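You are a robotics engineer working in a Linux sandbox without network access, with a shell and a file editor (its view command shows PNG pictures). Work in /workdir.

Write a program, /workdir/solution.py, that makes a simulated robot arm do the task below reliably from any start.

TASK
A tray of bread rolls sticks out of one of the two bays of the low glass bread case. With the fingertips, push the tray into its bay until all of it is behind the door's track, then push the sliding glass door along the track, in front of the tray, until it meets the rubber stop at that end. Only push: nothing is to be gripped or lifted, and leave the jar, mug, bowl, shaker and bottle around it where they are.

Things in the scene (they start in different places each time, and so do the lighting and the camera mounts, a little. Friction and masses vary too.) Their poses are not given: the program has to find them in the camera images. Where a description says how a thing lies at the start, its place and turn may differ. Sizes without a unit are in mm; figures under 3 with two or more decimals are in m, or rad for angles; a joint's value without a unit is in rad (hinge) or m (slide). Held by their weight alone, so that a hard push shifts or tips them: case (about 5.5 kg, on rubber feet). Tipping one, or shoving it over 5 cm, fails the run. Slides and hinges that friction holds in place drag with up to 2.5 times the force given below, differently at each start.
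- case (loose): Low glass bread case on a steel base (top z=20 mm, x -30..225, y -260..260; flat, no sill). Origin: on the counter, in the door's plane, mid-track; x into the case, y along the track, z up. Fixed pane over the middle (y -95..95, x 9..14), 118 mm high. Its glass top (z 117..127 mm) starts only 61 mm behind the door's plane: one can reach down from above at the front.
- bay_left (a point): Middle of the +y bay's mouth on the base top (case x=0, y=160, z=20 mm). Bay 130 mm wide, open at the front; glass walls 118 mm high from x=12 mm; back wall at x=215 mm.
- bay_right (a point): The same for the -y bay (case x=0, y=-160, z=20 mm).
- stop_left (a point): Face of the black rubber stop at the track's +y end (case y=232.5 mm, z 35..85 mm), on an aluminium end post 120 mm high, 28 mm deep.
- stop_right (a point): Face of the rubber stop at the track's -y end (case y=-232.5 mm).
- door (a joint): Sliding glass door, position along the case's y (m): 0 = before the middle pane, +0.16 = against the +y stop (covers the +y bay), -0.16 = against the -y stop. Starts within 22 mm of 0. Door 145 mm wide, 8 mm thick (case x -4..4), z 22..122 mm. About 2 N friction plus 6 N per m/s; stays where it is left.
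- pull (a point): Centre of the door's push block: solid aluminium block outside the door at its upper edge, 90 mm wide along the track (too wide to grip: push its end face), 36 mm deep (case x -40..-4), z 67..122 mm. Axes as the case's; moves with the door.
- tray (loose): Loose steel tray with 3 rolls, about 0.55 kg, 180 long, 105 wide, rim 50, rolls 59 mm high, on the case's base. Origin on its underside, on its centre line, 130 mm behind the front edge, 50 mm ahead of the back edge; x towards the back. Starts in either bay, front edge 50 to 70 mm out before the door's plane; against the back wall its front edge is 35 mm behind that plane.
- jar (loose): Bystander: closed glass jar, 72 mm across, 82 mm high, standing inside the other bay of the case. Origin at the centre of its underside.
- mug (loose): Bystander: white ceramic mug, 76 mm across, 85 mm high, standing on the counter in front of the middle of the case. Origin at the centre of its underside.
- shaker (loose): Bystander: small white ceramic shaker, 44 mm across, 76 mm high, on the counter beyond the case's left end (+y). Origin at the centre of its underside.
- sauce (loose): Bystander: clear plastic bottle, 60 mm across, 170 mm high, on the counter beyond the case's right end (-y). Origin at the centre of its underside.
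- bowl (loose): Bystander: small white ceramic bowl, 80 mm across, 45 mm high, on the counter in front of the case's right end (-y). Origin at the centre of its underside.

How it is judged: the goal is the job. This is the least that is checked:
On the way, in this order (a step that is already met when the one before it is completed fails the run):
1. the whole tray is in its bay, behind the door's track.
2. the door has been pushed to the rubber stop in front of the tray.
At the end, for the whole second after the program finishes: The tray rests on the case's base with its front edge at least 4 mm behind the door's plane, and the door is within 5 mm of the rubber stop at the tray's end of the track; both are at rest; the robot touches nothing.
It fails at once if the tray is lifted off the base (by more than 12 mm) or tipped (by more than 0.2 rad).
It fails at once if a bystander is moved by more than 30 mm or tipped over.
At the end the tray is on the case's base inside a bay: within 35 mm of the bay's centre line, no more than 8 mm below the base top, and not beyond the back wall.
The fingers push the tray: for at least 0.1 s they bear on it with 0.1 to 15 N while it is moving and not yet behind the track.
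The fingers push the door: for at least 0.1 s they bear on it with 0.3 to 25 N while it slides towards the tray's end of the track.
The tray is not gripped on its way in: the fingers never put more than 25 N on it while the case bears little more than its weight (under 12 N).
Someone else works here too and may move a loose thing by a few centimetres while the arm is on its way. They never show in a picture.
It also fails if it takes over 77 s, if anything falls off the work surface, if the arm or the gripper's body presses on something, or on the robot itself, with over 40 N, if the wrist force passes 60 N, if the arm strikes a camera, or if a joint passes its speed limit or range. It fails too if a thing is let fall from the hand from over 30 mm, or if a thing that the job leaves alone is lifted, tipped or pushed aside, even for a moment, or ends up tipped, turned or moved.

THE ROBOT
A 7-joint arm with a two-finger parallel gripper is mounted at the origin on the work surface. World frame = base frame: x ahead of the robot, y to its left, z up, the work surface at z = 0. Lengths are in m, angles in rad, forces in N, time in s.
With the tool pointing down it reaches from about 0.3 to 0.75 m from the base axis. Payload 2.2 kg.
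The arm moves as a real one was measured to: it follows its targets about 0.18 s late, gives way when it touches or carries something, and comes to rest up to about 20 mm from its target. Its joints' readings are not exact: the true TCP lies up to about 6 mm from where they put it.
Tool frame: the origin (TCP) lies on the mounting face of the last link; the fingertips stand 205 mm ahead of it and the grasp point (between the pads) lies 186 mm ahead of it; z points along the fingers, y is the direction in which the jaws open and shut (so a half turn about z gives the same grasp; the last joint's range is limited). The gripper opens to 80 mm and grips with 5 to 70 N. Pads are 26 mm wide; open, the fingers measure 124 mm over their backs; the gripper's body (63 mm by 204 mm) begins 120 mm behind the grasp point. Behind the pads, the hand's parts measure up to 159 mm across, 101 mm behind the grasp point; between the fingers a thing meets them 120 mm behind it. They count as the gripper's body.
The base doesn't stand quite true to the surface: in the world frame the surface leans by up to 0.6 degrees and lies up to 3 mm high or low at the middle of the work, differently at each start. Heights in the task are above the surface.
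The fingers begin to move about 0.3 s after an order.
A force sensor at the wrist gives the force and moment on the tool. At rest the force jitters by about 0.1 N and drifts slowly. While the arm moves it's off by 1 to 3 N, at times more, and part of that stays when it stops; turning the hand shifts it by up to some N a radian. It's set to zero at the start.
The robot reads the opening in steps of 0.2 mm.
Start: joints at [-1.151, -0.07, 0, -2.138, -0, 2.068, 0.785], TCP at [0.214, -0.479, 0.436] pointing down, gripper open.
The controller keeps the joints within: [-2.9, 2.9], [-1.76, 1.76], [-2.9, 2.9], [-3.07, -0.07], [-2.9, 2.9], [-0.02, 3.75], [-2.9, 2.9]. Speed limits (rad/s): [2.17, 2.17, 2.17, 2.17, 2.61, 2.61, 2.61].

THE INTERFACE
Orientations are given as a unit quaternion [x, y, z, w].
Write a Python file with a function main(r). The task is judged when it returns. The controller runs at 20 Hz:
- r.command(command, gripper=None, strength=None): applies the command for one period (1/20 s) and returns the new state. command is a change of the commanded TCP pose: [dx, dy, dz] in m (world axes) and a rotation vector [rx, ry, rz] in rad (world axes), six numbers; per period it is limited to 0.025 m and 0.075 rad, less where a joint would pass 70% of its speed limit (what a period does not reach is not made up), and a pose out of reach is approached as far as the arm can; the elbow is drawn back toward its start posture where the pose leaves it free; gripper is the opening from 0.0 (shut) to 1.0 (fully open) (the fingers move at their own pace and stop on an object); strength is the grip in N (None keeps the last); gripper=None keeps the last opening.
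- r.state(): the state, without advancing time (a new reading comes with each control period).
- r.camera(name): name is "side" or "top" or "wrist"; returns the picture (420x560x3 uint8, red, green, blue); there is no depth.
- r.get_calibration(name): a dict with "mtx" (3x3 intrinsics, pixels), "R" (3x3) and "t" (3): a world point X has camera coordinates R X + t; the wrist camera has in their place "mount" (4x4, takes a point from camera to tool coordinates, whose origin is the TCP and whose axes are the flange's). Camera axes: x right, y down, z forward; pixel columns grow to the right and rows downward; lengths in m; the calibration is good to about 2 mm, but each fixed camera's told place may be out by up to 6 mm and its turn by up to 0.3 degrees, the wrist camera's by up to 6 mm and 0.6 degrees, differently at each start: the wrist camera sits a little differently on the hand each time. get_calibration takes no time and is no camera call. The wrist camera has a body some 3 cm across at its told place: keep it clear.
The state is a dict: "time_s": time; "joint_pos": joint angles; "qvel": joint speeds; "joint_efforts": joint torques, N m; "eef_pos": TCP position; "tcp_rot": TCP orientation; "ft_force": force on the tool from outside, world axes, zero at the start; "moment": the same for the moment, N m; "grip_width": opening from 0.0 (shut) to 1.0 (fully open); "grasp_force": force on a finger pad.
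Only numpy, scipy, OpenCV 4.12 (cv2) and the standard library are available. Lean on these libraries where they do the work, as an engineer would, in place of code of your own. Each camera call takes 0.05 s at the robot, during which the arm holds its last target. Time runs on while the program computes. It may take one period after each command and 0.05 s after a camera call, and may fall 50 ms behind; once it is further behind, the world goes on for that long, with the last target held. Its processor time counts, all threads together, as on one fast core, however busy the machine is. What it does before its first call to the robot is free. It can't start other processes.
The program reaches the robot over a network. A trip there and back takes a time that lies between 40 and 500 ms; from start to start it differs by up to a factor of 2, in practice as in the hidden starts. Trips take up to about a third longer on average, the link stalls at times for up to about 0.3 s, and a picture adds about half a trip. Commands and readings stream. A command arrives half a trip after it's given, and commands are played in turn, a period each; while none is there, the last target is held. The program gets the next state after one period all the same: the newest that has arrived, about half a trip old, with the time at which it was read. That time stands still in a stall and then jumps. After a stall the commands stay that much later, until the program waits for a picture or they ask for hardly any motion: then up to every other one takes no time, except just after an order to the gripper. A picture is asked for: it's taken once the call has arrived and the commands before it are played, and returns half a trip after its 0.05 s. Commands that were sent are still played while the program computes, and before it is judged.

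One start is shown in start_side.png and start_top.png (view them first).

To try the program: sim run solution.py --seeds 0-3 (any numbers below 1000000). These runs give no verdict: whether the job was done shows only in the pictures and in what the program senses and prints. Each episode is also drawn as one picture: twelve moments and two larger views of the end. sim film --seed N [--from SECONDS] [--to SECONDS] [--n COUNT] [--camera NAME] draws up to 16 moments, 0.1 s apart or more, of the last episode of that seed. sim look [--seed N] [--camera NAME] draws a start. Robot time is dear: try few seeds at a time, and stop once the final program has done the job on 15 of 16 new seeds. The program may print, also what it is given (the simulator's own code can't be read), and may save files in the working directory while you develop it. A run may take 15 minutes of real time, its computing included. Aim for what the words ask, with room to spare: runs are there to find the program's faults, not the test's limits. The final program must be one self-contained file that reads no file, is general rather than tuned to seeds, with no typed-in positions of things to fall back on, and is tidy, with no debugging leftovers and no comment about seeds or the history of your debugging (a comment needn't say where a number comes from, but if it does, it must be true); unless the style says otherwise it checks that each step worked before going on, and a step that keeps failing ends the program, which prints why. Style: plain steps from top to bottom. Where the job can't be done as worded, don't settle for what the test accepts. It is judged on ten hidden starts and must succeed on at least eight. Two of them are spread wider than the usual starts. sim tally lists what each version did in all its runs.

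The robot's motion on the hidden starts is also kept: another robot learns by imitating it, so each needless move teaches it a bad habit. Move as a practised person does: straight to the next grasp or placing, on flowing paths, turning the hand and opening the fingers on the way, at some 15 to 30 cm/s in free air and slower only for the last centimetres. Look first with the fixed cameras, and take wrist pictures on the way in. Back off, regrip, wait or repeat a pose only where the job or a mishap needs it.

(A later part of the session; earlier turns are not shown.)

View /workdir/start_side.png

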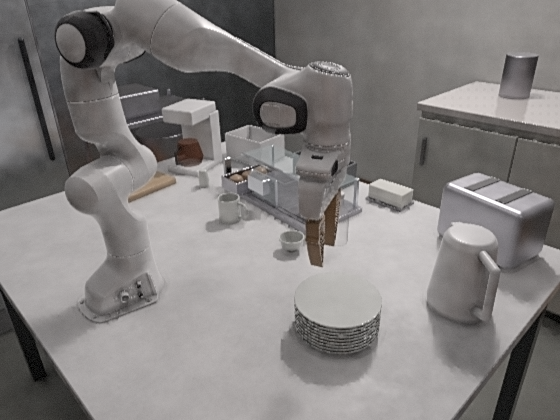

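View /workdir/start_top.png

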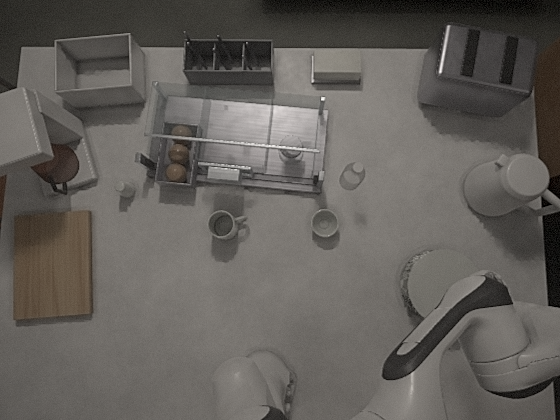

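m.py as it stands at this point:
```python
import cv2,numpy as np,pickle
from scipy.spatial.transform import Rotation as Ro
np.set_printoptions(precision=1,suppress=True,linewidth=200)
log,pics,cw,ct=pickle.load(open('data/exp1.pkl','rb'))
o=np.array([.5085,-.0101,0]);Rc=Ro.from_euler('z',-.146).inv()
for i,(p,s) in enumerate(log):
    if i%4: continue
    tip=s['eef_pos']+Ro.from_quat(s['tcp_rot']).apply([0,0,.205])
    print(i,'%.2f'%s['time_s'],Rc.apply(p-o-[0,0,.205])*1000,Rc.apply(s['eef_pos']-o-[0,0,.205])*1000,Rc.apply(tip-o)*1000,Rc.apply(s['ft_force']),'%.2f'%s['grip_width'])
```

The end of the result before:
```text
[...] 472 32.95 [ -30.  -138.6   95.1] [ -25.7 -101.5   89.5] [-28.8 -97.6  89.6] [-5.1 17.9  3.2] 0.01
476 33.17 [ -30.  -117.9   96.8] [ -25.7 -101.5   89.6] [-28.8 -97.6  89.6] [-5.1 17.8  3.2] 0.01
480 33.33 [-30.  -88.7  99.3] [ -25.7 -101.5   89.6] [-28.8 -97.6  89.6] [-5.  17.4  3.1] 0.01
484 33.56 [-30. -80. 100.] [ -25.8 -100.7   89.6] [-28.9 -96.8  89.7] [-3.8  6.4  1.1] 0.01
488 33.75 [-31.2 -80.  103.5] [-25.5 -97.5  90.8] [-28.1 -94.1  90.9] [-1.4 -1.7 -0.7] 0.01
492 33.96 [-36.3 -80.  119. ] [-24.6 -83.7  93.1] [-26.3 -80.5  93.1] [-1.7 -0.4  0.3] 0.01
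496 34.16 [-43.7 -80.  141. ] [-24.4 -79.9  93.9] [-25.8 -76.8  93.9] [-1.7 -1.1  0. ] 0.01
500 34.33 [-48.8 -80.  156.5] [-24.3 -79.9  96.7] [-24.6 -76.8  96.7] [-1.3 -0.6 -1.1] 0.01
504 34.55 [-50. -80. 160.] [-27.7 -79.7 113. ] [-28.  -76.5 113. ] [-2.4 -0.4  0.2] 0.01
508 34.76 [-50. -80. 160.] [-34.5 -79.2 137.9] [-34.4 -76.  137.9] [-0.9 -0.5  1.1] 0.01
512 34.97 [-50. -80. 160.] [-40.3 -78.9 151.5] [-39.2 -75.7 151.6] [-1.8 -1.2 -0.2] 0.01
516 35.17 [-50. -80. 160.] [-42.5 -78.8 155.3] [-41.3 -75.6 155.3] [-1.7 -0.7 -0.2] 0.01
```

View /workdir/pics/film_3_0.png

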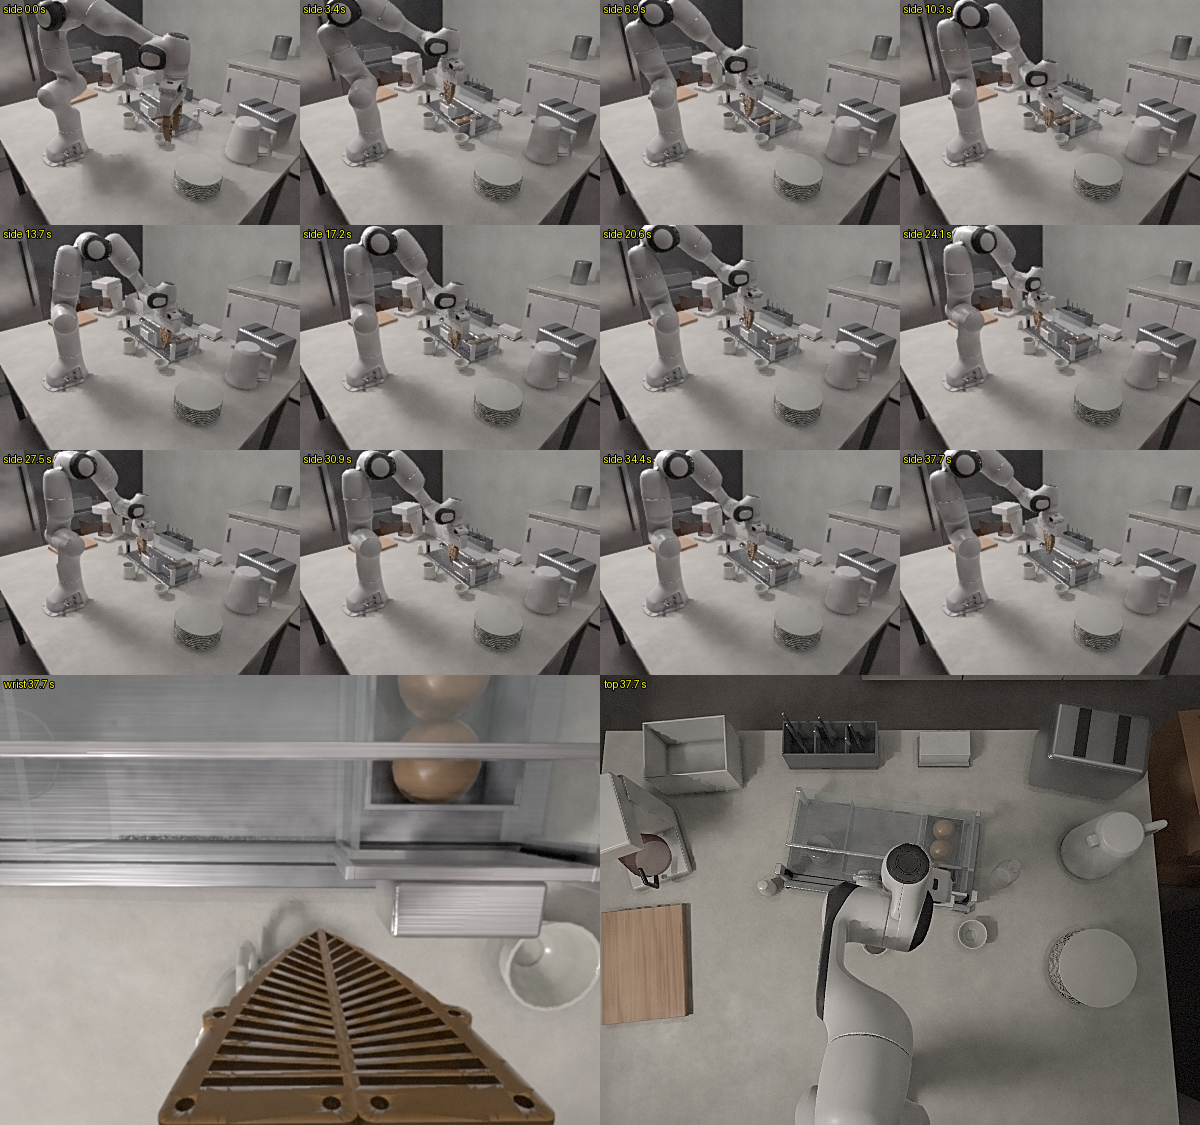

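```bash
cd /workdir; cat > m.py <<'E'
import cv2,numpy as np,pickle
from scipy.spatial.transform import Rotation as Ro
log,pics,cw,ct=pickle.load(open('data/exp1.pkl','rb'))
o=np.array([.5085,-.0101,0]);Rc=Ro.from_euler('z',-.146)
def rect(i,z):
    im,s,_=pics[i];T=np.eye(4);T[:3,:3]=Ro.from_quat(s['tcp_rot']).as_matrix();T[:3,3]=s['eef_pos']
    P=cw['mtx']@np.linalg.inv(T@cw['mount'])[:3]
    X,Y=np.meshgrid(np.arange(90,-90,-.4),np.arange(40,-280,-.4),indexing='ij')
    p=o+Rc.apply(np.c_[X.ravel(),Y.ravel(),X.ravel()*0+z]/1000);u=np.c_[p,np.ones(len(p))]@P.T;u=(u[:,:2]/u[:,2:]).astype('f4').reshape(*X.shape,2)
    out=cv2.remap(np.ascontiguousarray(im[...,::-1]),u,None,cv2.INTER_CUBIC)
    for x in range(-80,90,20):
        v=int((90-x)*2.5);cv2.putText(out,str(x),(0,v),0,.4,(0,0,255))
        for y in range(-260,40,20): cv2.circle(out,(int((40-y)*2.5),v),1,(0,0,255),-1)
    for y in range(-260,40,20): cv2.putText(out,str(-y),(int((40-y)*2.5)-10,12),0,.4,(0,0,255))
    cv2.putText(out,f'pic{i} z={z}',(300,440),0,.6,(0,255,255));return out
cv2.imwrite('v.png',np.vstack([np.hstack([rect(4,20),rect(4,122)]),np.hstack([rect(0,70),rect(0,122)]),np.hstack([rect(1,70),rect(4,85)])]))
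E
python3 m.py
```

View /workdir/v.png

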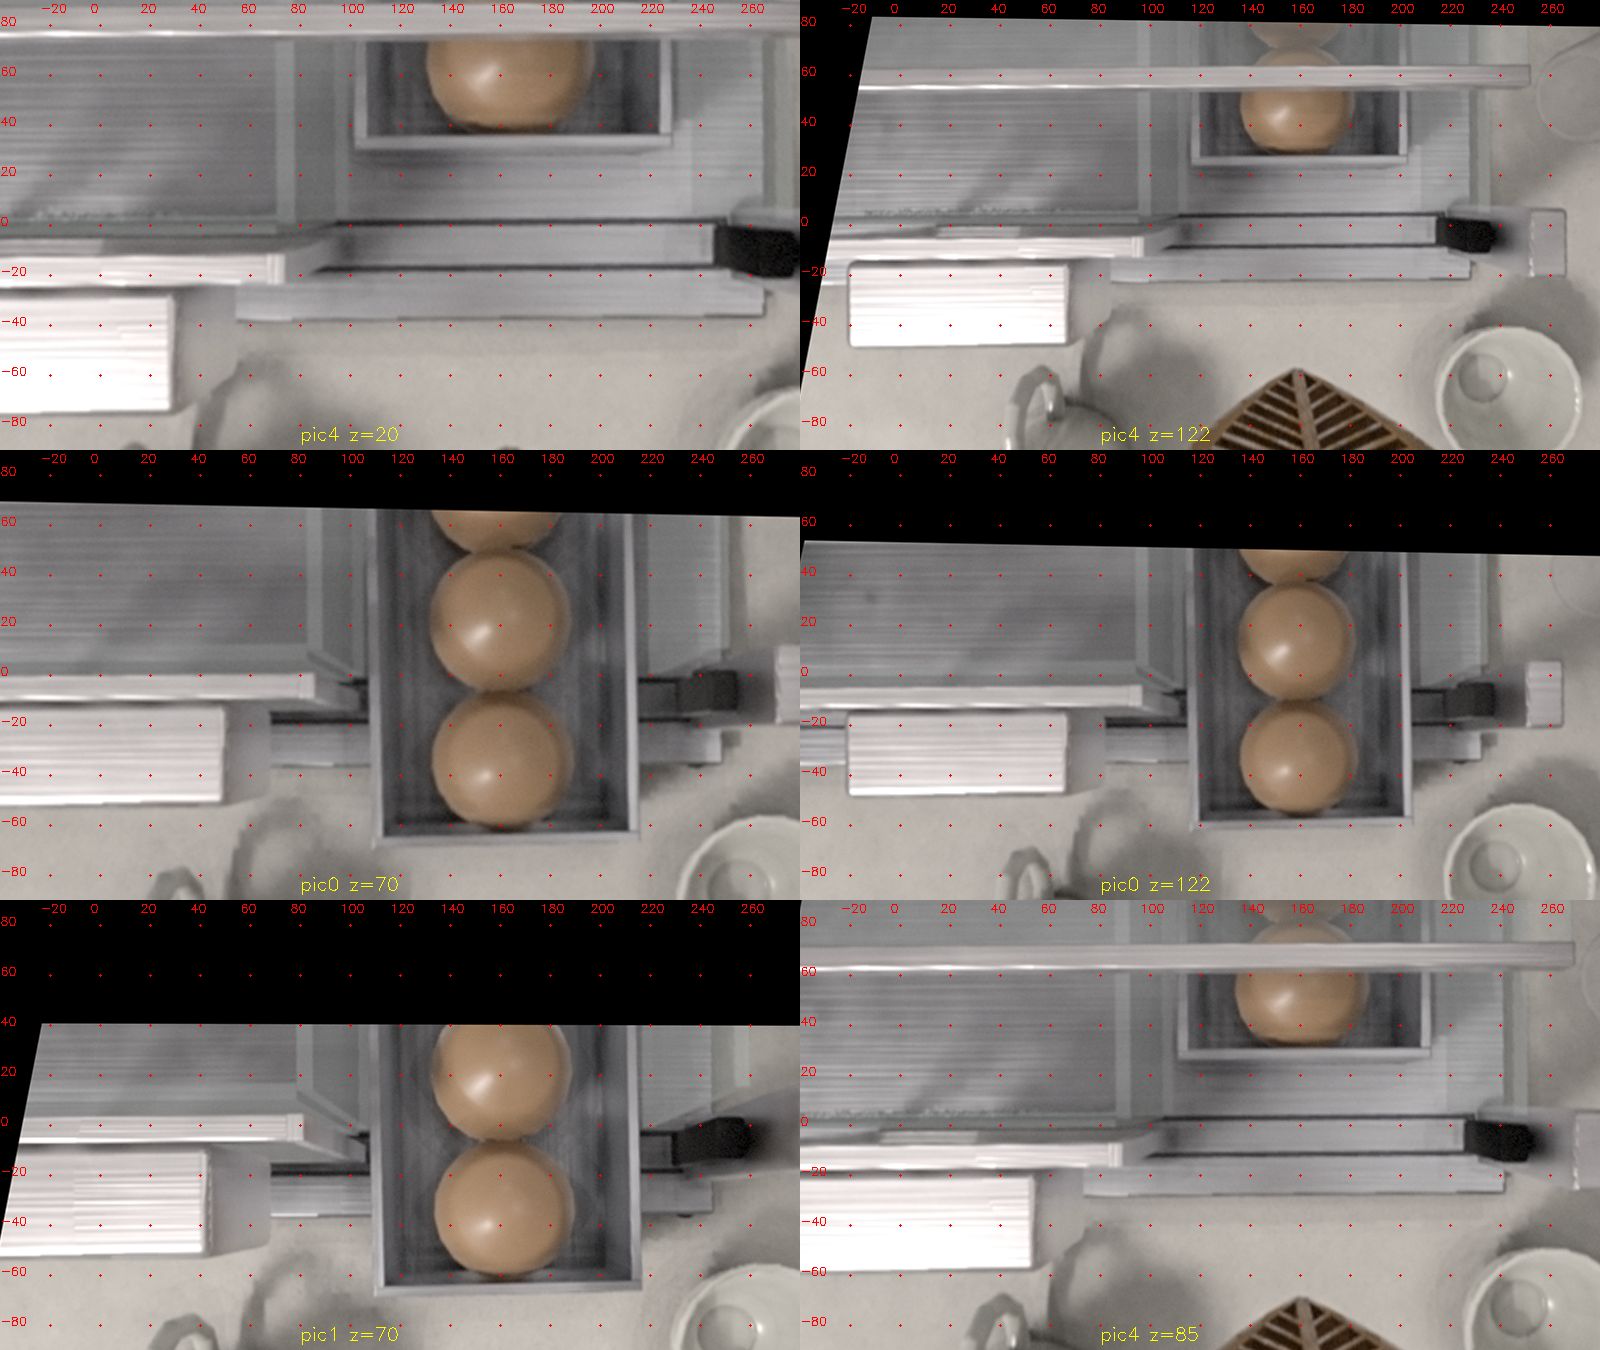

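```bash
cd /workdir; cat > solution.py <<'E'
"""Push the tray of rolls into its bay, then slide the glass door shut in front of it.

The top camera finds the case, tray and door; a wrist picture on the way in refines them.
Both pushes are made with the shut fingertips pointing down, and end when the fingers are
felt to stall. Lengths are in m, except in the picture models, which are written in mm.
"""
from collections import deque, namedtuple

import cv2
import numpy as np
from scipy.ndimage import gaussian_filter1d
from scipy.spatial.transform import Rotation

cv2.setNumThreads(1)

# The case, in its own frame: x into it, y along the track, z up.
BAY_Y = 0.160            # centre line of a bay, and the door's place when shut
TRAY_OUT_X = -0.060      # tray's front edge at the start, roughly
TRAY_HOME_X = 0.035      # tray's front edge when against the back wall
TRAY_CLEAR_X = 0.018     # tray's front edge when safely behind the track
BLOCK_HALF = 0.045       # half the width of the door's push block

# The hand.
TIP = np.array([0.0, 0.0, 0.205])
PAD_HALF = 0.013         # from the fingertips' centre to the face that pushes the tray
BACK_HALF = 0.013        # from there to where a finger's back meets the push block

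# Fingertip paths, in the case's frame.
LOOK_X, LOOK_Z = -0.095, 0.165
TRAY_PUSH_Z = 0.048
DOOR_PUSH_X, DOOR_PUSH_Z = -0.029, 0.098
OVER_DOOR_Z = 0.155
STAND_OFF = 0.022        # gap to a thing when coming down beside it
OVERRUN = 0.060          # how far a push may be commanded past its expected end

PERIOD = 0.05
FAST, NEAR, PUSH, TOUCH, CREEP = 0.28, 0.16, 0.11, 0.06, 0.025    # m/s
KNOCK = 14.0             # N: more than sliding the tray or door takes
TRIES = 3

Scene = namedtuple("Scene", "case side door tray")


class Failure(Exception):
    """A step did not work, and the job cannot go on."""


# ---------------------------------------------------------------- frames
# A pose is [x, y, z, yaw] in the world.

def to_world(pose, point):
    return pose[:3] + Rotation.from_euler("z", pose[3]).apply(point)


def to_local(pose, point):
    return Rotation.from_euler("z", -pose[3]).apply(point - pose[:3])


def shifted(pose, x, y):
    return np.append(to_world(pose, [x, y, 0.0]), pose[3])


# ---------------------------------------------------------------- picture models
# A model is a list of (kind, probes). A probe is three points across a visible feature,
# and the kind says which contrast is expected between them.

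CONTRAST = {
    "edge": lambda a, mid, b: np.abs(a - b),
    "dark": lambda a, mid, b: np.minimum(a, b) - mid,
    "light": lambda a, mid, b: mid - np.maximum(a, b),
}


def line(kind, start, end, z, count, half_width=3.0):
    """Probes across a level line."""
    mid = np.linspace([*start, z], [*end, z], count)
    across = np.cross(mid[-1] - mid[0], [0, 0, 1])
    across *= half_width / np.linalg.norm(across)
    return kind, np.stack([mid - across, mid, mid + across], axis=1) / 1000


def case_model():
    model = [line("light", (65.5, -232), (65.5, 232), 127, 14, 8)]     # trim of the glass top
    for s in (1, -1):
        model += [
            line("dark", (9, s * 105), (9, s * 225), 20, 6, 4),        # track
            line("dark", (-9, s * 105), (-9, s * 225), 20, 6, 4),
            line("edge", (-30, s * 70), (-30, s * 252), 20, 8),        # base
            line("edge", (-24, s * 260), (200, s * 260), 20, 5),
            line("edge", (64, s * 242), (67, s * 242), 127, 2),        # end of the trim
            line("dark", (0, s * 235), (0, s * 242), 80, 3, 13),       # rubber stop
            line("edge", (-4, s * 232.5), (4, s * 232.5), 35, 2),
            line("edge", (-9, s * 246.5), (9, s * 246.5), 120, 3),     # top of the end post
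            line("edge", (-9, s * 260.5), (9, s * 260.5), 120, 3),
            line("edge", (14, s * 250), (14, s * 257), 120, 2),
            line("edge", (-14, s * 250), (-14, s * 257), 120, 2),
        ]
    return model


def door_model():
    model = [line("edge", (-40, -38), (-40, 38), 122, 6),              # front of the push block
             line("edge", (4.5, -66), (4.5, 66), 122, 8)]              # back of the top rail
    for s in (1, -1):
        model += [line("edge", (-35, s * 45), (-11, s * 45), 122, 6),  # their ends
                  line("edge", (-2, s * 72.5), (2, s * 72.5), 122, 2)]
    return model


def tray_model():
    """The outlines of the three rolls, from the middle of the tray's front edge."""
    model = []
    flanks = [60, 90, 120, -60, -90, -120]
    for x, angles in ((31, flanks + [150, 180, -150]), (90, flanks), (149, flanks + [30, 0, -30])):
        outward = Rotation.from_euler("z", angles, degrees=True).apply([1, 0, 0])
        inside, outside = [x, 0, 51] + 23 * outward, [x, 0, 51] + 34 * outward
        model.append(("light", np.stack([outside, inside, outside], axis=1) / 1000))
    return model


def moved(model, y):
    return [(kind, probes + [0, y, 0]) for kind, probes in model]


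CASE, DOOR, TRAY = case_model(), door_model(), tray_model()


# ---------------------------------------------------------------- seeing

class View:
    """A picture, as brightness and as crust colour, with its world-to-pixel projection."""

    def __init__(self, r, camera):
        picture = r.camera(camera).astype(np.float32)
        calibration = r.get_calibration(camera)
        if camera == "wrist":
            state = r.state()
            tool = np.eye(4)
            tool[:3, :3] = Rotation.from_quat(state["tcp_rot"]).as_matrix()
            tool[:3, 3] = state["eef_pos"]
            self.projection = calibration["mtx"] @ np.linalg.inv(tool @ calibration["mount"])[:3]
            # The fingers are as brown as the rolls: keep only the rows above their tips.
            _, row, depth = self.projection @ tool @ [PAD_HALF, 0, TIP[2], 1]
            picture = cv2.GaussianBlur(picture[:int(row / depth)], (0, 0), 1.8)
        else:
            self.projection = calibration["mtx"] @ np.c_[calibration["R"], calibration["t"]]
            picture = cv2.GaussianBlur(picture, (0, 0), 0.6)
        self.grey = np.log(cv2.cvtColor(picture, cv2.COLOR_RGB2GRAY) + 20)
        self.crust = np.log((picture[..., 0] + 20) / (picture[..., 2] + 20))

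    def scores(self, image, model, poses):
        """How well the model's probes that are in view fit at each pose, from 0 to 1."""
        placements = np.tile(np.eye(4), (len(poses), 1, 1))
        cos, sin = np.cos(poses[:, 3]), np.sin(poses[:, 3])
        placements[:, :2, :2] = np.stack([cos, -sin, sin, cos], axis=1).reshape(-1, 2, 2)
        placements[:, :3, 3] = poses[:, :3]
        rows = np.ascontiguousarray((self.projection @ placements).swapaxes(0, 1), np.float32)
        total, seen = np.zeros(len(poses)), np.zeros(len(poses))
        for kind, probes in model:
            points = np.insert(probes.T.reshape(3, -1), 3, 1, axis=0).astype(np.float32)
            u, v, depth = points.T @ rows.swapaxes(1, 2)
            values = cv2.remap(image, u / depth, v / depth, cv2.INTER_LINEAR, borderValue=np.nan)
            contrast = CONTRAST[kind](*values.reshape(3, len(probes), -1))
            seen += np.isfinite(contrast).sum(axis=0)
            contrast = np.fmax(contrast, 0)
            total += (contrast / (contrast + 0.1)).sum(axis=0)
        return total / np.maximum(seen, max(np.median(seen), 1))

    def fit(self, image, model, pose, reach, step):
        """The best pose, and its score, on ever finer grids about a pose, along its axes."""
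        reach, step = np.array(reach, float), np.array(step, float)
        for _ in range(3):
            axes = [s * np.arange(-n, n + 1) for s, n in zip(step, np.round(reach / step))]
            grid = np.stack(np.meshgrid(*axes), axis=-1).reshape(-1, 4)
            poses = np.c_[to_world(pose, grid[:, :3]), pose[3] + grid[:, 3]]
            scores = self.scores(image, model, poses)
            pose = poses[scores.argmax()]
            reach, step = np.minimum(reach, 1.5 * step), step / 2
        return pose, scores.max()


def require(thing, score, least):
    if score < least:
        raise Failure(f"cannot make out the {thing} (match {score:.2f})")


def find_door(view, case, guess, reach):
    """The door's place along the track."""
    pose, score = view.fit(view.grey, DOOR, shifted(case, 0, guess),
                           (0.006, reach, 0, 0), (0.002, 0.002, 1, 1))
    require("door", score, 0.3)
    return to_local(case, pose[:3])[1]


def survey(r):
    """Find the rolls anywhere in reach, then the case around them and its door, from above."""
    view = View(r, "top")
    middle_of_reach = np.array([0.525, 0, 0, 0])
    tray, score = view.fit(view.crust, TRAY, middle_of_reach,
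                           (0.25, 0.45, 0, 0.45), (0.011, 0.011, 1, 0.15))
    require("rolls", score, 0.35)

    fits = {side: view.fit(view.grey, moved(CASE, -side * BAY_Y), shifted(tray, -TRAY_OUT_X, 0),
                           (0.024, 0.018, 0, 0.12), (0.003, 0.003, 1, 0.012))
            for side in (1, -1)}
    side = max(fits, key=lambda s: fits[s][1])
    bay, score = fits[side]
    require("case", score, 0.3)
    case = shifted(bay, 0, -side * BAY_Y)
    return Scene(case, side, find_door(view, case, 0, 0.04), to_local(case, tray[:3]))


def look(r, scene):
    """Find case, door and tray again with the wrist camera, in case they have been moved."""
    view = View(r, "wrist")
    bay_y = scene.side * BAY_Y
    model = moved(CASE + moved(DOOR, scene.door), -bay_y)
    bay, _ = view.fit(view.grey, model, shifted(scene.case, 0, bay_y),
                      (0.052, 0.052, 0, 0.12), (0.004, 0.004, 1, 0.03))
    bay, score = view.fit(view.grey, model, bay,
                          (0.002, 0.004, 0.012, 0.01), (0.002, 0.002, 0.004, 0.01))
    require("case", score, 0.3)
    case = shifted(bay, 0, -bay_y)
    tray, score = view.fit(view.crust, TRAY, shifted(bay, -0.035, 0),
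                           (0.08, 0.04, 0, 0.15), (0.005, 0.005, 1, 0.075))
    require("rolls", score, 0.3)
    return Scene(case, scene.side, find_door(view, case, bay_y / 2, 0.14), to_local(case, tray[:3]))
E
for s in $(seq 15 38); do f=$(sim look --seed $s --camera top | awk '{print $2}'); mv $f data/top_$s.png; done
cat > vt.py <<'E'
import cv2,numpy as np,pickle,time,sys
import solution as S
np.set_printoptions(precision=4,suppress=True,linewidth=200)
class Fake:
    def __init__(s,im,c,st=None): s.im,s.c,s.st=im,c,st
    def camera(s,n): return s.im
    def get_calibration(s,n): return s.c
    def state(s): return s.st
SC=[]
S.require=lambda t,s,l: SC.append((t,round(float(s),2)))
def draw(f,cam,sc,k=1,crop=None):
    v=S.View(f,cam);im=cv2.resize(f.im[...,::-1],None,fx=k,fy=k,interpolation=cv2.INTER_CUBIC)
    for m,pose,col in((S.CASE,sc.case,(0,0,255)),(S.DOOR,S.shifted(sc.case,0,sc.door),(0,255,0)),(S.TRAY,S.shifted(sc.case,*sc.tray[:2]),(255,0,0))):
        for _,p in m:
            w=S.to_world(pose,p[:,1]);u=np.c_[w,np.ones(len(w))]@v.projection.T
            for q in (u[:,:2]/u[:,2:]+.5)*k-.5: cv2.circle(im,(int(round(q[0])),int(round(q[1]))),1 if crop else 2,col,-1)
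    if crop:
        u=v.projection@np.r_[S.to_world(sc.case,[.03,0,.05]),1];im=cv2.getRectSubPix(im,crop,tuple(u[:2]/u[2]*k))
    return im
def tile(ims,n,f='v.png'):
    ims=ims+[ims[0]*0]*(-len(ims)%n);cv2.imwrite(f,np.vstack([np.hstack(ims[i:i+n]) for i in range(0,len(ims),n)]))
if __name__=='__main__':
    g=[pickle.load(open(f'data/g_{k}.pkl','rb')) for k in (62486,51999)]
    fs=[Fake(d['top'],d['ctop']) for d in g]+[Fake(cv2.imread(f'data/top_{s}.png')[...,::-1],g[1]['ctop']) for s in range(3,39)]
    ims=[]
    for f in fs:
        t=time.process_time();sc=S.survey(f);print('%.3f'%(time.process_time()-t),sc.case,sc.side,'%.4f'%sc.door,sc.tray,SC);SC.clear()
        ims.append(draw(f,'top',sc,1.7,(400,260)))
    tile(ims[:20],4)
    log,pics,cw,ct=pickle.load(open('data/exp1.pkl','rb'));sc0=S.survey(fs[0]);ims=[];SC.clear()
    for i in (0,1,4,8):
        f=Fake(pics[i][0],cw,pics[i][1]);t=time.process_time();sc=S.look(f,sc0._replace(door=-.16) if i==8 else sc0);print('%.3f'%(time.process_time()-t),sc,SC);SC.clear()
        ims.append(draw(f,'wrist',sc))
    tile(ims,2,'v2.png')
E
OPENBLAS_NUM_THREADS=1 python3 vt.py
```

View /workdir/v.png

View /workdir/v2.png

```text
0.046 [ 0.5076 -0.0075  0.     -0.15  ] -1 -0.0225 [-0.0615 -0.157   0.    ] [('rolls', 0.55), ('case', 0.57), ('door', 0.74)]
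0.039 [0.524  0.0182 0.     0.1305] -1 0.0110 [-0.057  -0.1612  0.    ] [('rolls', 0.56), ('case', 0.54), ('door', 0.58)]
0.037 [ 0.5652 -0.0121  0.     -0.0195] -1 0.0055 [-0.048  -0.1621  0.    ] [('rolls', 0.54), ('case', 0.61), ('door', 0.79)]
0.035 [ 0.5237 -0.0827  0.     -0.1605] -1 0.0125 [-0.0487 -0.1587  0.    ] [('rolls', 0.59), ('case', 0.52), ('door', 0.68)]
0.036 [ 0.5004 -0.061   0.     -0.075 ] 1 0.0195 [-0.0682  0.1615  0.    ] [('rolls', 0.54), ('case', 0.56), ('door', 0.76)]
0.036 [ 0.4701  0.0574  0.     -0.06  ] 1 0.0230 [-0.0486  0.1683  0.    ] [('rolls', 0.55), ('case', 0.48), ('door', 0.66)]
0.036 [ 0.5603  0.044   0.     -0.123 ] -1 -0.0020 [-0.0544 -0.1693  0.    ] [('rolls', 0.56), ('case', 0.57), ('door', 0.8)]
0.036 [0.5012 0.0854 0.     0.0405] 1 -0.0135 [-0.0465  0.1669  0.    ] [('rolls', 0.56), ('case', 0.45), ('door', 0.65)]
0.040 [0.4831 0.0035 0.     0.0885] 1 0.0140 [-0.0526  0.1618  0.    ] [('rolls', 0.55), ('case', 0.53), ('door', 0.72)]
0.037 [ 0.5758 -0.0424  0.     -0.15  ] -1 0.0095 [-0.0585 -0.1555  0.    ] [('rolls', 0.58), ('case', 0.47), ('door', 0.7)]
0.039 [ 0.4675 -0.0164  0.     -0.147 ] 1 -0.0110 [-0.066   0.1624  0.    ] [('rolls', 0.55), ('case', 0.45), ('door', 0.58)]
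0.038 [ 0.4765 -0.0014  0.     -0.129 ] -1 -0.0135 [-0.0494 -0.1552  0.    ] [('rolls', 0.58), ('case', 0.62), ('door', 0.76)]
0.039 [ 0.5587  0.1102  0.     -0.0855] -1 -0.0035 [-0.0463 -0.1528  0.    ] [('rolls', 0.54), ('case', 0.5), ('door', 0.69)]
0.039 [ 0.5012 -0.0849  0.      0.069 ] 1 0.0105 [-0.0532  0.1604  0.    ] [('rolls', 0.59), ('case', 0.55), ('door', 0.72)]
0.040 [ 0.5278  0.119   0.     -0.1695] 1 0.0185 [-0.0511  0.1578  0.    ] [('rolls', 0.52), ('case', 0.5), ('door', 0.78)]
0.039 [ 0.5619 -0.1369  0.     -0.0465] -1 0.0105 [-0.0652 -0.1606  0.    ] [('rolls', 0.57), ('case', 0.53), ('door', 0.68)]
0.038 [ 0.5742 -0.1496  0.     -0.072 ] 1 0.0185 [-0.0623  0.1594  0.    ] [('rolls', 0.52), ('case', 0.45), ('door', 0.7)]
0.040 [ 0.6033  0.0649  0.     -0.162 ] 1 0.0190 [-0.0442  0.1602  0.    ] [('rolls', 0.59), ('case', 0.48), ('door', 0.66)]
0.038 [ 0.5238 -0.0354  0.     -0.147 ] 1 0.0050 [-0.0615  0.1609  0.    ] [('rolls', 0.5), ('case', 0.56), ('door', 0.76)]
0.037 [ 0.4652  0.0877  0.     -0.0015] 1 -0.0165 [-0.0589  0.1568  0.    ] [('rolls', 0.54), ('case', 0.41), ('door', 0.63)]
0.036 [ 0.4714  0.1368  0.     -0.129 ] 1 -0.0085 [-0.0521  0.1806  0.    ] [('rolls', 0.51), ('case', 0.53), ('door', 0.78)]
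0.038 [0.5848 0.0721 0.     0.0375] 1 -0.0095 [-0.0555  0.1638  0.    ] [('rolls', 0.6), ('case', 0.53), ('door', 0.76)]
0.038 [ 0.485   0.1394  0.     -0.1605] -1 -0.0065 [-0.0532 -0.1586  0.    ] [('rolls', 0.63), ('case', 0.57), ('door', 0.78)]
0.039 [ 0.4534  0.0487  0.     -0.042 ] -1 -0.0210 [-0.0515 -0.153   0.    ] [('rolls', 0.56), ('case', 0.6), ('door', 0.72)]
0.038 [ 0.5604  0.004   0.     -0.0375] -1 0.0095 [-0.0623 -0.166   0.    ] [('rolls', 0.53), ('case', 0.49), ('door', 0.71)]
0.039 [ 0.4442 -0.1428  0.      0.021 ] 1 0.0025 [-0.0532  0.1632  0.    ] [('rolls', 0.56), ('case', 0.42), ('door', 0.55)]
0.039 [ 0.5285  0.0367  0.     -0.0975] -1 0.0145 [-0.0607 -0.1568  0.    ] [('rolls', 0.6), ('case', 0.54), ('door', 0.7)]
0.038 [ 0.4779  0.1338  0.     -0.168 ] -1 -0.0205 [-0.0539 -0.1624  0.    ] [('rolls', 0.57), ('case', 0.53), ('door', 0.75)]
0.040 [ 0.5427 -0.0717  0.     -0.066 ] -1 0.0160 [-0.0675 -0.1669  0.    ] [('rolls', 0.58), ('case', 0.55), ('door', 0.77)]
0.038 [ 0.4573 -0.0837  0.      0.036 ] 1 -0.0040 [-0.0499  0.1708  0.    ] [('rolls', 0.55), ('case', 0.53), ('door', 0.73)]
0.037 [ 0.5248 -0.0595  0.     -0.054 ] -1 -0.0190 [-0.0472 -0.1605  0.    ] [('rolls', 0.56), ('case', 0.48), ('door', 0.63)]
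0.037 [ 0.5852  0.1112  0.     -0.0435] 1 0.0205 [-0.0536  0.1616  0.    ] [('rolls', 0.5), ('case', 0.53), ('door', 0.82)]
0.037 [ 0.5672  0.0313  0.     -0.117 ] -1 -0.0030 [-0.0652 -0.1641  0.    ] [('rolls', 0.55), ('case', 0.5), ('door', 0.75)]
0.036 [0.5324 0.1595 0.     0.0045] 1 -0.0150 [-0.0593  0.1595  0.    ] [('rolls', 0.5), ('case', 0.52), ('door', 0.79)]
0.037 [ 0.5357 -0.1058  0.      0.135 ] 1 0.0025 [-0.0668  0.1658  0.    ] [('rolls', 0.51), ('case', 0.43), ('door', 0.68)]
0.038 [ 0.5102  0.065   0.     -0.0675] -1 0.0170 [-0.0619 -0.1685  0.    ] [('rolls', 0.57), ('case', 0.5), ('door', 0.8)]
0.037 [0.507  0.0864 0.     0.0585] -1 -0.0165 [-0.066  -0.1624  0.    ] [('rolls', 0.57), ('case', 0.58), ('door', 0.78)]
0.037 [ 0.521  -0.0455  0.      0.003 ] 1 0.0070 [-0.045   0.1556  0.    ] [('rolls', 0.53), ('case', 0.49), ('door', 0.71)]
0.027 Scene(case=array([ 0.4998, -0.0104,  0.002 , -0.1425]), side=-1, door=np.float64(-0.022500000000000006), tray=array([-0.06, -0.16,  0.  ])) [('case', 0.51), ('rolls', 0.77), ('door', 0.7)]
0.025 Scene(case=array([ 0.5025, -0.0063, -0.008 , -0.1675]), side=-1, door=np.float64(-0.187), tray=array([-0.055 , -0.1663,  0.    ])) [('case', 0.51), ('rolls', 0.78), ('door', 0.62)]
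0.027 Scene(case=array([ 0.5009, -0.0141,  0.001 , -0.1525]), side=-1, door=np.float64(-0.019), tray=array([ 0.0335, -0.1564,  0.    ])) [('case', 0.58), ('rolls', 0.7), ('door', 0.71)]
0.027 Scene(case=array([ 0.5   , -0.0146, -0.001 , -0.135 ]), side=-1, door=np.float64(-0.15949999999999998), tray=array([ 0.0337, -0.1575,  0.    ])) [('case', 0.53), ('rolls', 0.6), ('door', 0.65)]
```

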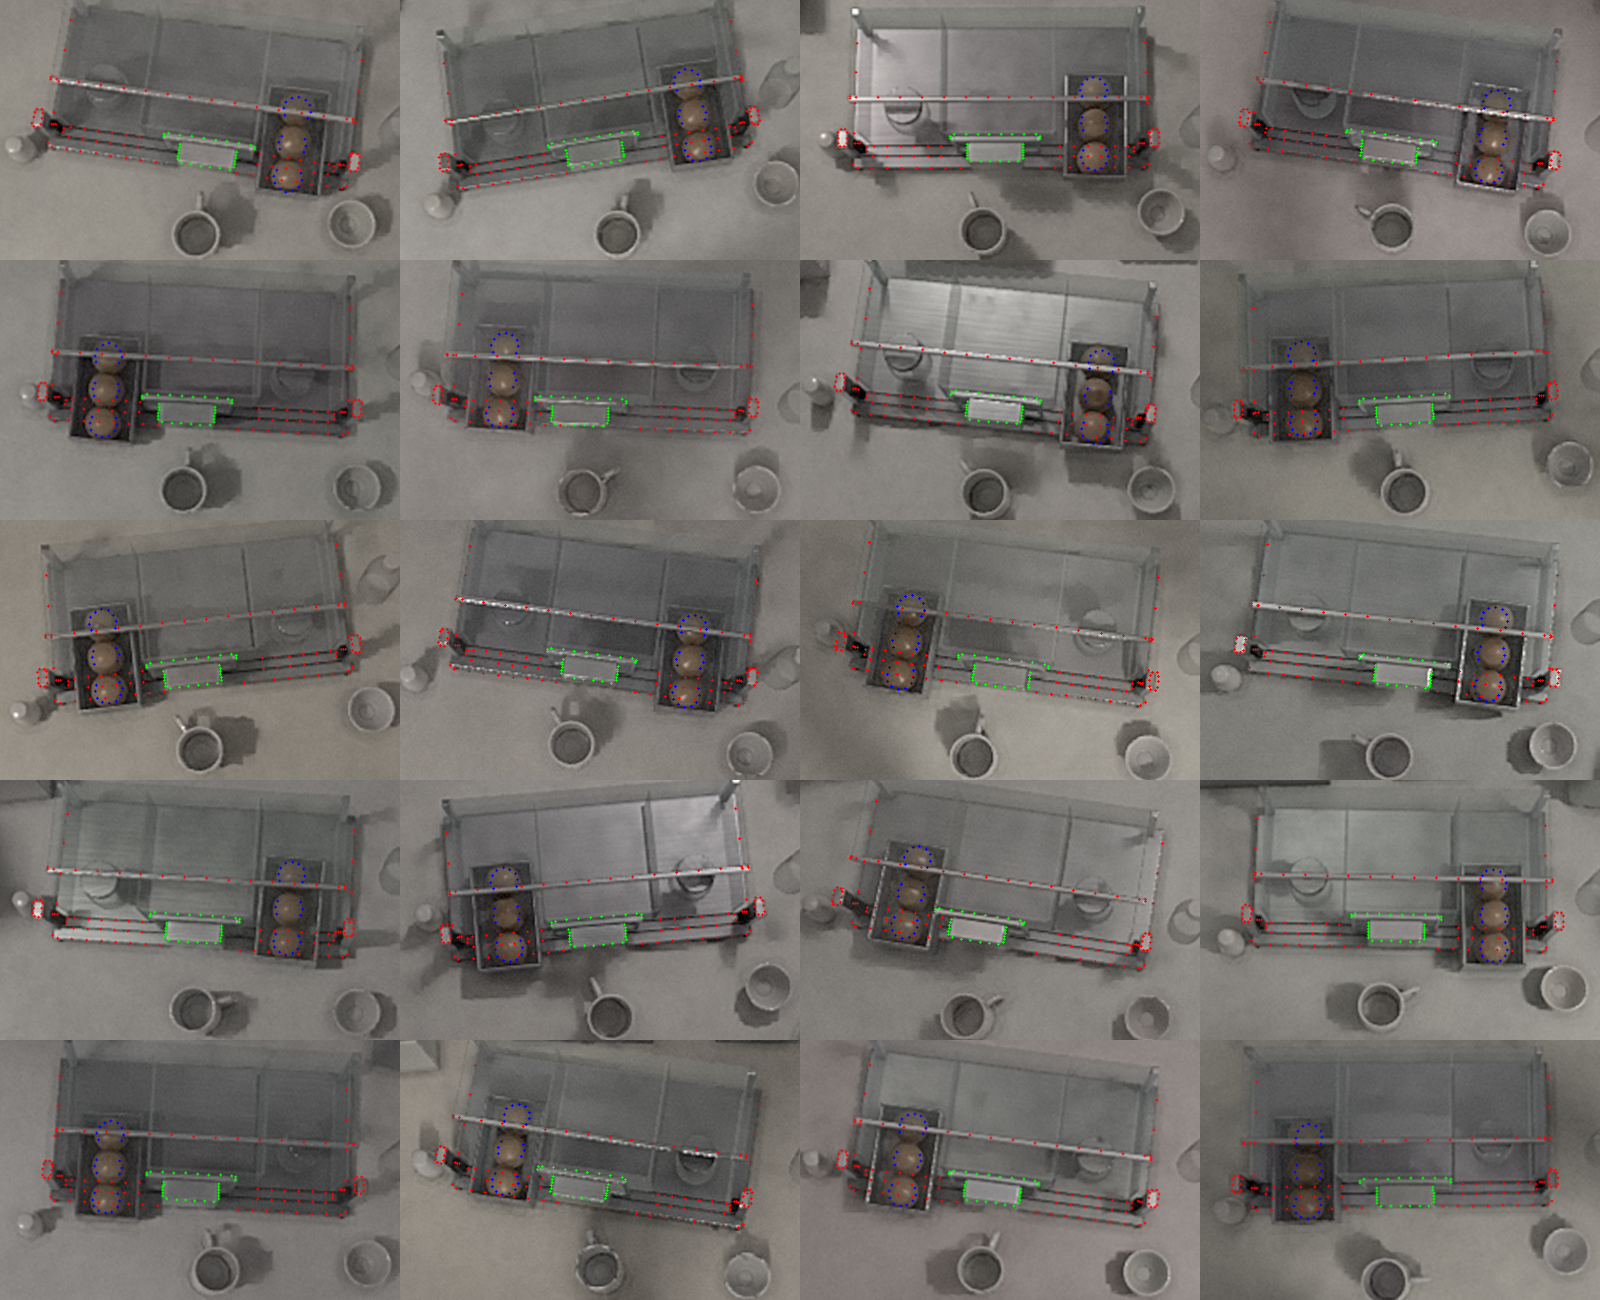

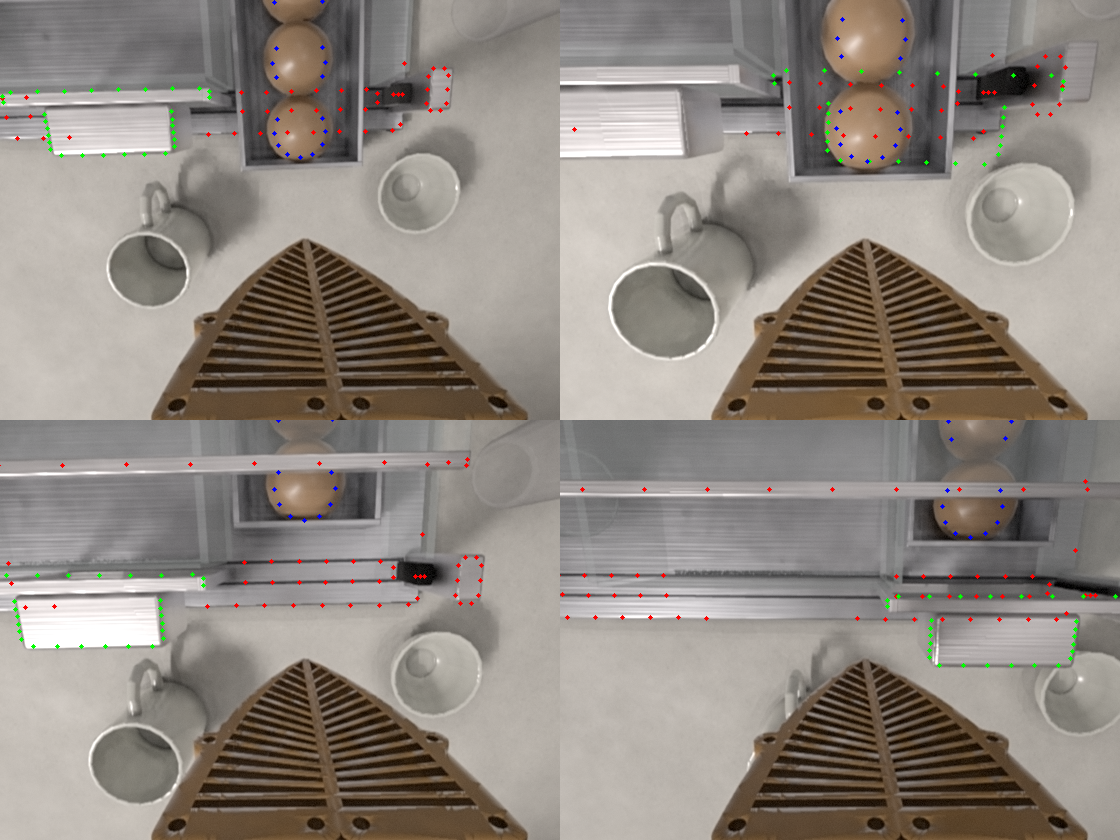

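```bash
cd /workdir; python3 - <<'E'
s=open('solution.py').read()
s=s.replace("LOOK_X, LOOK_Z = -0.095, 0.165","LOOK_X, LOOK_Y, LOOK_Z = -0.072, 0.145, 0.200")
s=s.replace("def look(r, scene):","def look(r, scene, door_reach=0.01):")
s=s.replace("""    return Scene(case, scene.side, find_door(view, case, bay_y / 2, 0.14), to_local(case, tray[:3]))
""","""    door = find_door(view, case, scene.door, door_reach)
    return Scene(case, scene.side, door, to_local(case, tray[:3]))
""")
s+='''

# ---------------------------------------------------------------- moving

class Arm:
    """Moves the shut fingertips along paths: lists of (x, y, z, speed) in the case's frame."""

    def __init__(self, r):
        self.r = r
        self.readings = deque([r.state()], maxlen=20)
        self.rotation = Rotation.from_quat(self.readings[0]["tcp_rot"])
        self.target = self.readings[0]["eef_pos"] - TIP
        self.force_zero = np.zeros(3)

    def step(self, target, turn=(0, 0, 0)):
        self.readings.append(self.r.command([*(target - self.target), *turn], gripper=0.0, strength=20))
        self.target = target

    def tip(self, reading=None):
        reading = reading or self.readings[-1]
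        return reading["eef_pos"] + Rotation.from_quat(reading["tcp_rot"]).apply(TIP)

    def speed(self):
        """The fingertips' measured speed over the last 0.15 s or so."""
        for reading in reversed(self.readings):
            age = self.readings[-1]["time_s"] - reading["time_s"]
            if age > 0.14:
                return np.linalg.norm(self.tip() - self.tip(reading)) / age
        return np.inf

    def targets(self, case, path):
        """One target for each period, smoothed so that corners are round and speeds blend."""
        path = np.array(path)
        corners = np.vstack([self.target, to_world(case, path[:, :3])])
        arrivals = np.cumsum([0, *np.linalg.norm(np.diff(corners, axis=0), axis=1) / path[:, 3]])
        times = np.arange(-0.25, arrivals[-1] + 0.3, PERIOD)
        straight = np.column_stack([np.interp(times, arrivals, axis) for axis in corners.T])
        return gaussian_filter1d(straight, 0.11 / PERIOD, axis=0, mode="nearest")

    def move(self, case, path):
        """Follow a free path, squaring the hand to the case on the way, and come to rest."""
        targets = self.targets(case, path)
        square = Rotation.from_euler("xz", [np.pi, case[3]])
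        turn, self.rotation = (square * self.rotation.inv()).as_rotvec(), square
        strides = np.linalg.norm(np.diff([self.target, *targets], axis=0), axis=1)
        for target, stride in zip(targets, strides):
            self.step(target, turn * stride / strides.sum())
        for _ in range(3):
            self.step(self.target)

    def push(self, case, path, direction, firm):
        """Follow a path, and creep on past its end until the fingers stall with `firm` newtons.

        Returns how far past the end that was, or None if they met nothing or knocked on something.
        """
        end = np.array(path[-1][:3])
        direction = np.array(direction)
        heading = to_world(case, direction) - case[:3]
        for target in self.targets(case, path + [(*(end + OVERRUN * direction), CREEP)]):
            self.step(target)
            force = self.readings[-1]["ft_force"] - self.force_zero
            resistance = -force @ heading
            past = (to_local(case, self.tip()) - end) @ direction
            if past > -0.02 and resistance > firm and self.speed() < CREEP / 2:
                return past
            if max(resistance, force[2]) > KNOCK:
                break
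        return None


# ---------------------------------------------------------------- the job

def move_and_look(r, arm, scene, via=(), door_reach=0.01):
    """Bring the hand over the bay's mouth, and look from there."""
    arm.move(scene.case, [*via, (LOOK_X, scene.side * LOOK_Y, LOOK_Z, FAST)])
    scene = look(r, scene, door_reach)
    arm.force_zero = r.state()["ft_force"]
    return scene


def ease_off(arm, scene, direction):
    """A waypoint that takes the load off the fingers, so that they drag nothing up with them."""
    return (*(to_local(scene.case, arm.tip()) - 0.022 * np.array(direction)), NEAR)


def push_tray_in(r, arm, scene):
    """Push the tray to the back wall. Returns the scene, and the way out of the bay."""
    inward = (1, 0, 0)
    for _ in range(TRIES):
        touch_x, y = scene.tray[0] - PAD_HALF, scene.tray[1]
        home_x, home_y = TRAY_HOME_X - PAD_HALF, (y + scene.side * BAY_Y) / 2
        past = arm.push(scene.case, [(touch_x - STAND_OFF, y, 0.095, FAST),
                                     (touch_x - STAND_OFF, y, TRAY_PUSH_Z, NEAR),
                                     (touch_x, y, TRAY_PUSH_Z, TOUCH),
                                     (home_x - 0.01, home_y, TRAY_PUSH_Z, PUSH),
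                                     (home_x, home_y, TRAY_PUSH_Z, TOUCH)], inward, firm=4.0)
        if past is not None and abs(past) < 0.015:
            print(f"tray felt against the back wall, {1000 * past:+.0f} mm from where expected")
            # Touch tells the case's depth better than the camera does.
            scene = scene._replace(case=shifted(scene.case, 0.7 * past, 0))
            return scene, [ease_off(arm, scene, inward)]
        print("tray not felt against the back wall: looking again")
        scene = move_and_look(r, arm, scene, [ease_off(arm, scene, inward)])
        if scene.tray[0] > TRAY_CLEAR_X:
            return scene, []
    raise Failure(f"the tray will not go in: its front edge stays at {1000 * scene.tray[0]:+.0f} mm")


def push_door_shut(r, arm, scene, way_out):
    """Cross over the push block, and push its far end until the door meets the stop."""
    side = scene.side
    along = (0, side, 0)
    for _ in range(TRIES):
        touch_y = scene.door - side * (BLOCK_HALF + BACK_HALF)
        shut_y = side * (BAY_Y - BLOCK_HALF - BACK_HALF)
        down_y = touch_y - side * STAND_OFF
        past = arm.push(scene.case, [*way_out,
                                     (DOOR_PUSH_X, side * 0.135, OVER_DOOR_Z, FAST),
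                                     (DOOR_PUSH_X, down_y, OVER_DOOR_Z, FAST),
                                     (DOOR_PUSH_X, down_y, DOOR_PUSH_Z, NEAR),
                                     (DOOR_PUSH_X, touch_y, DOOR_PUSH_Z, TOUCH),
                                     (DOOR_PUSH_X, shut_y, DOOR_PUSH_Z, PUSH)], along, firm=7.0)
        way_out = []
        scene = move_and_look(r, arm, scene._replace(door=side * BAY_Y),
                              [ease_off(arm, scene, along)], door_reach=0.2)
        gap = BAY_Y - side * scene.door
        if gap < (0.003 if past is None else 0.006):
            print(f"door at the stop: seen gap {1000 * gap:.1f} mm", past)
            return scene
        print(f"door still {1000 * gap:.0f} mm from the stop")
    raise Failure("the door will not shut")


def main(r):
    arm = Arm(r)
    try:
        scene = survey(r)
        scene = move_and_look(r, arm, scene)
        scene, way_out = push_tray_in(r, arm, scene)
        scene = push_door_shut(r, arm, scene, way_out)
        print(f"done: the tray's front edge is {1000 * scene.tray[0]:.0f} mm behind the shut door's plane")
    except Failure as why:
        print("gave up:", why)
'''
open('solution.py','w').write(s)
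E
cat > devtail.py <<'E'

import pickle
_main=main; _look=look; _survey=survey; _req=require
D={'log':[],'pics':[],'scenes':[]}
np.set_printoptions(precision=4,suppress=True,linewidth=200)
SC=[]
def require(t,s,l): SC.append(round(float(s),2)); _req(t,s,l)
def _p(n,r,sc): D['scenes'].append(tuple(sc)); print(n,'%.1f'%r.state()['time_s'],sc.case,sc.side,'%.4f'%sc.door,sc.tray[:2],SC); SC.clear(); return sc
def look(r,*a,**k): return _p('look',r,_look(r,*a,**k))
def survey(r): return _p('top ',r,_survey(r))
class W:
    def __init__(s,r): s.r=r
    def state(s): return s.r.state()
    def get_calibration(s,n): return s.r.get_calibration(n)
    def camera(s,n):
        im=s.r.camera(n); D['pics'].append((n,im,s.r.get_calibration(n),s.r.state(),len(D['log']))); return im
    def command(s,c,**k):
        st=s.r.command(c,**k); D['log'].append((np.array(c),st)); return st
def main(r):
    w=W(r); D['s0']=r.state()
    try: _main(w)
    finally:
        w.camera('top')
        k=int(abs(r.get_calibration('top')['t'][0])*1e7)%100000; print('key',k)
        pickle.dump(D,open('data/r_%d.pkl'%k,'wb'))
E
cat solution.py devtail.py > dev.py; sim run dev.py --seeds 5-8
```

```text
seed 5: ran (16.57 s, 0.09 s of it while the program computed)
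  peaks (forces smoothed over 0.04 s; joint_speed as a share of its limit): {'wrist_N': 14.51, 'joint_speed': 0.34}
  printed:
    top  0.6 [ 0.4923 -0.0734  0.     -0.069 ] 1 0.0210 [-0.0675  0.1627] [0.54, 0.57, 0.73]
    look 4.1 [ 0.4998 -0.0814 -0.004  -0.069 ] 1 0.0205 [-0.0688  0.1625] [0.5, 0.77, 0.61]
    tray felt against the back wall, -5 mm from where expected
    look 14.5 [ 0.4973 -0.0807 -0.006  -0.069 ] 1 0.1610 [0.0337 0.165 ] [0.59, 0.74, 0.72]
    door at the stop: seen gap -1.0 mm 0.00020345000867812157
    done: the tray's front edge is 34 mm behind the shut door's plane
    key 96703
seed 6: ran (16.6 s, 0.09 s of it while the program computed)
  peaks (forces smoothed over 0.04 s; joint_speed as a share of its limit): {'wrist_N': 13.72, 'joint_speed': 0.36}
  printed:
    top  0.5 [ 0.4736  0.0417  0.     -0.0315] 1 0.0210 [-0.0502  0.1633] [0.55, 0.5, 0.66]
    look 4.4 [ 0.4794  0.032  -0.007  -0.034 ] 1 0.0210 [-0.05    0.1713] [0.44, 0.76, 0.57]
    tray felt against the back wall, -1 mm from where expected
    look 14.6 [ 0.4785  0.0425 -0.     -0.0365] 1 0.1595 [0.0362 0.1575] [0.5, 0.75, 0.63]
    door at the stop: seen gap 0.5 mm 0.004235940393690588
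    done: the tray's front edge is 36 mm behind the shut door's plane
    key 76857
seed 7: ran (16.57 s, 0.08 s of it while the program computed)
  peaks (forces smoothed over 0.04 s; joint_speed as a share of its limit): {'wrist_N': 13.68, 'joint_speed': 0.31}
  printed:
    top  0.6 [ 0.5534  0.0589  0.     -0.0795] -1 -0.0060 [-0.051 -0.168] [0.57, 0.57, 0.79]
    look 3.6 [ 0.5541  0.0553  0.008  -0.0795] -1 -0.0070 [-0.0489 -0.1613] [0.52, 0.77, 0.7]
    tray felt against the back wall, +1 mm from where expected
    look 14.5 [ 0.5487  0.0548  0.002  -0.0745] -1 -0.1600 [ 0.0337 -0.1637] [0.57, 0.67, 0.7]
    door at the stop: seen gap 0.0 mm -0.0007897309699946564
    done: the tray's front edge is 34 mm behind the shut door's plane
    key 82465
seed 8: ran (17.5 s, 0.08 s of it while the program computed)
  peaks (forces smoothed over 0.04 s; joint_speed as a share of its limit): {'wrist_N': 14.97, 'joint_speed': 0.34}
  printed:
    top  0.5 [0.4941 0.0677 0.     0.087 ] 1 -0.0150 [-0.048   0.1591] [0.57, 0.48, 0.64]
    look 4.5 [0.4961 0.0659 0.     0.092 ] 1 -0.0160 [-0.0538  0.16  ] [0.47, 0.75, 0.71]
    tray felt against the back wall, +1 mm from where expected
    look 15.5 [ 0.4949  0.0678 -0.003   0.082 ] 1 0.1600 [0.035  0.1587] [0.52, 0.76, 0.63]
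    door at the stop: seen gap -0.0 mm 0.0014103664575915442
    done: the tray's front edge is 35 mm behind the shut door's plane
    key 88828
seed 5 drawn, picture: /workdir/pics/film_7_5.png
seed 6 drawn, picture: /workdir/pics/film_7_6.png
seed 7 drawn, picture: /workdir/pics/film_7_7.png
seed 8 drawn, picture: /workdir/pics/film_7_8.png
4 run
```

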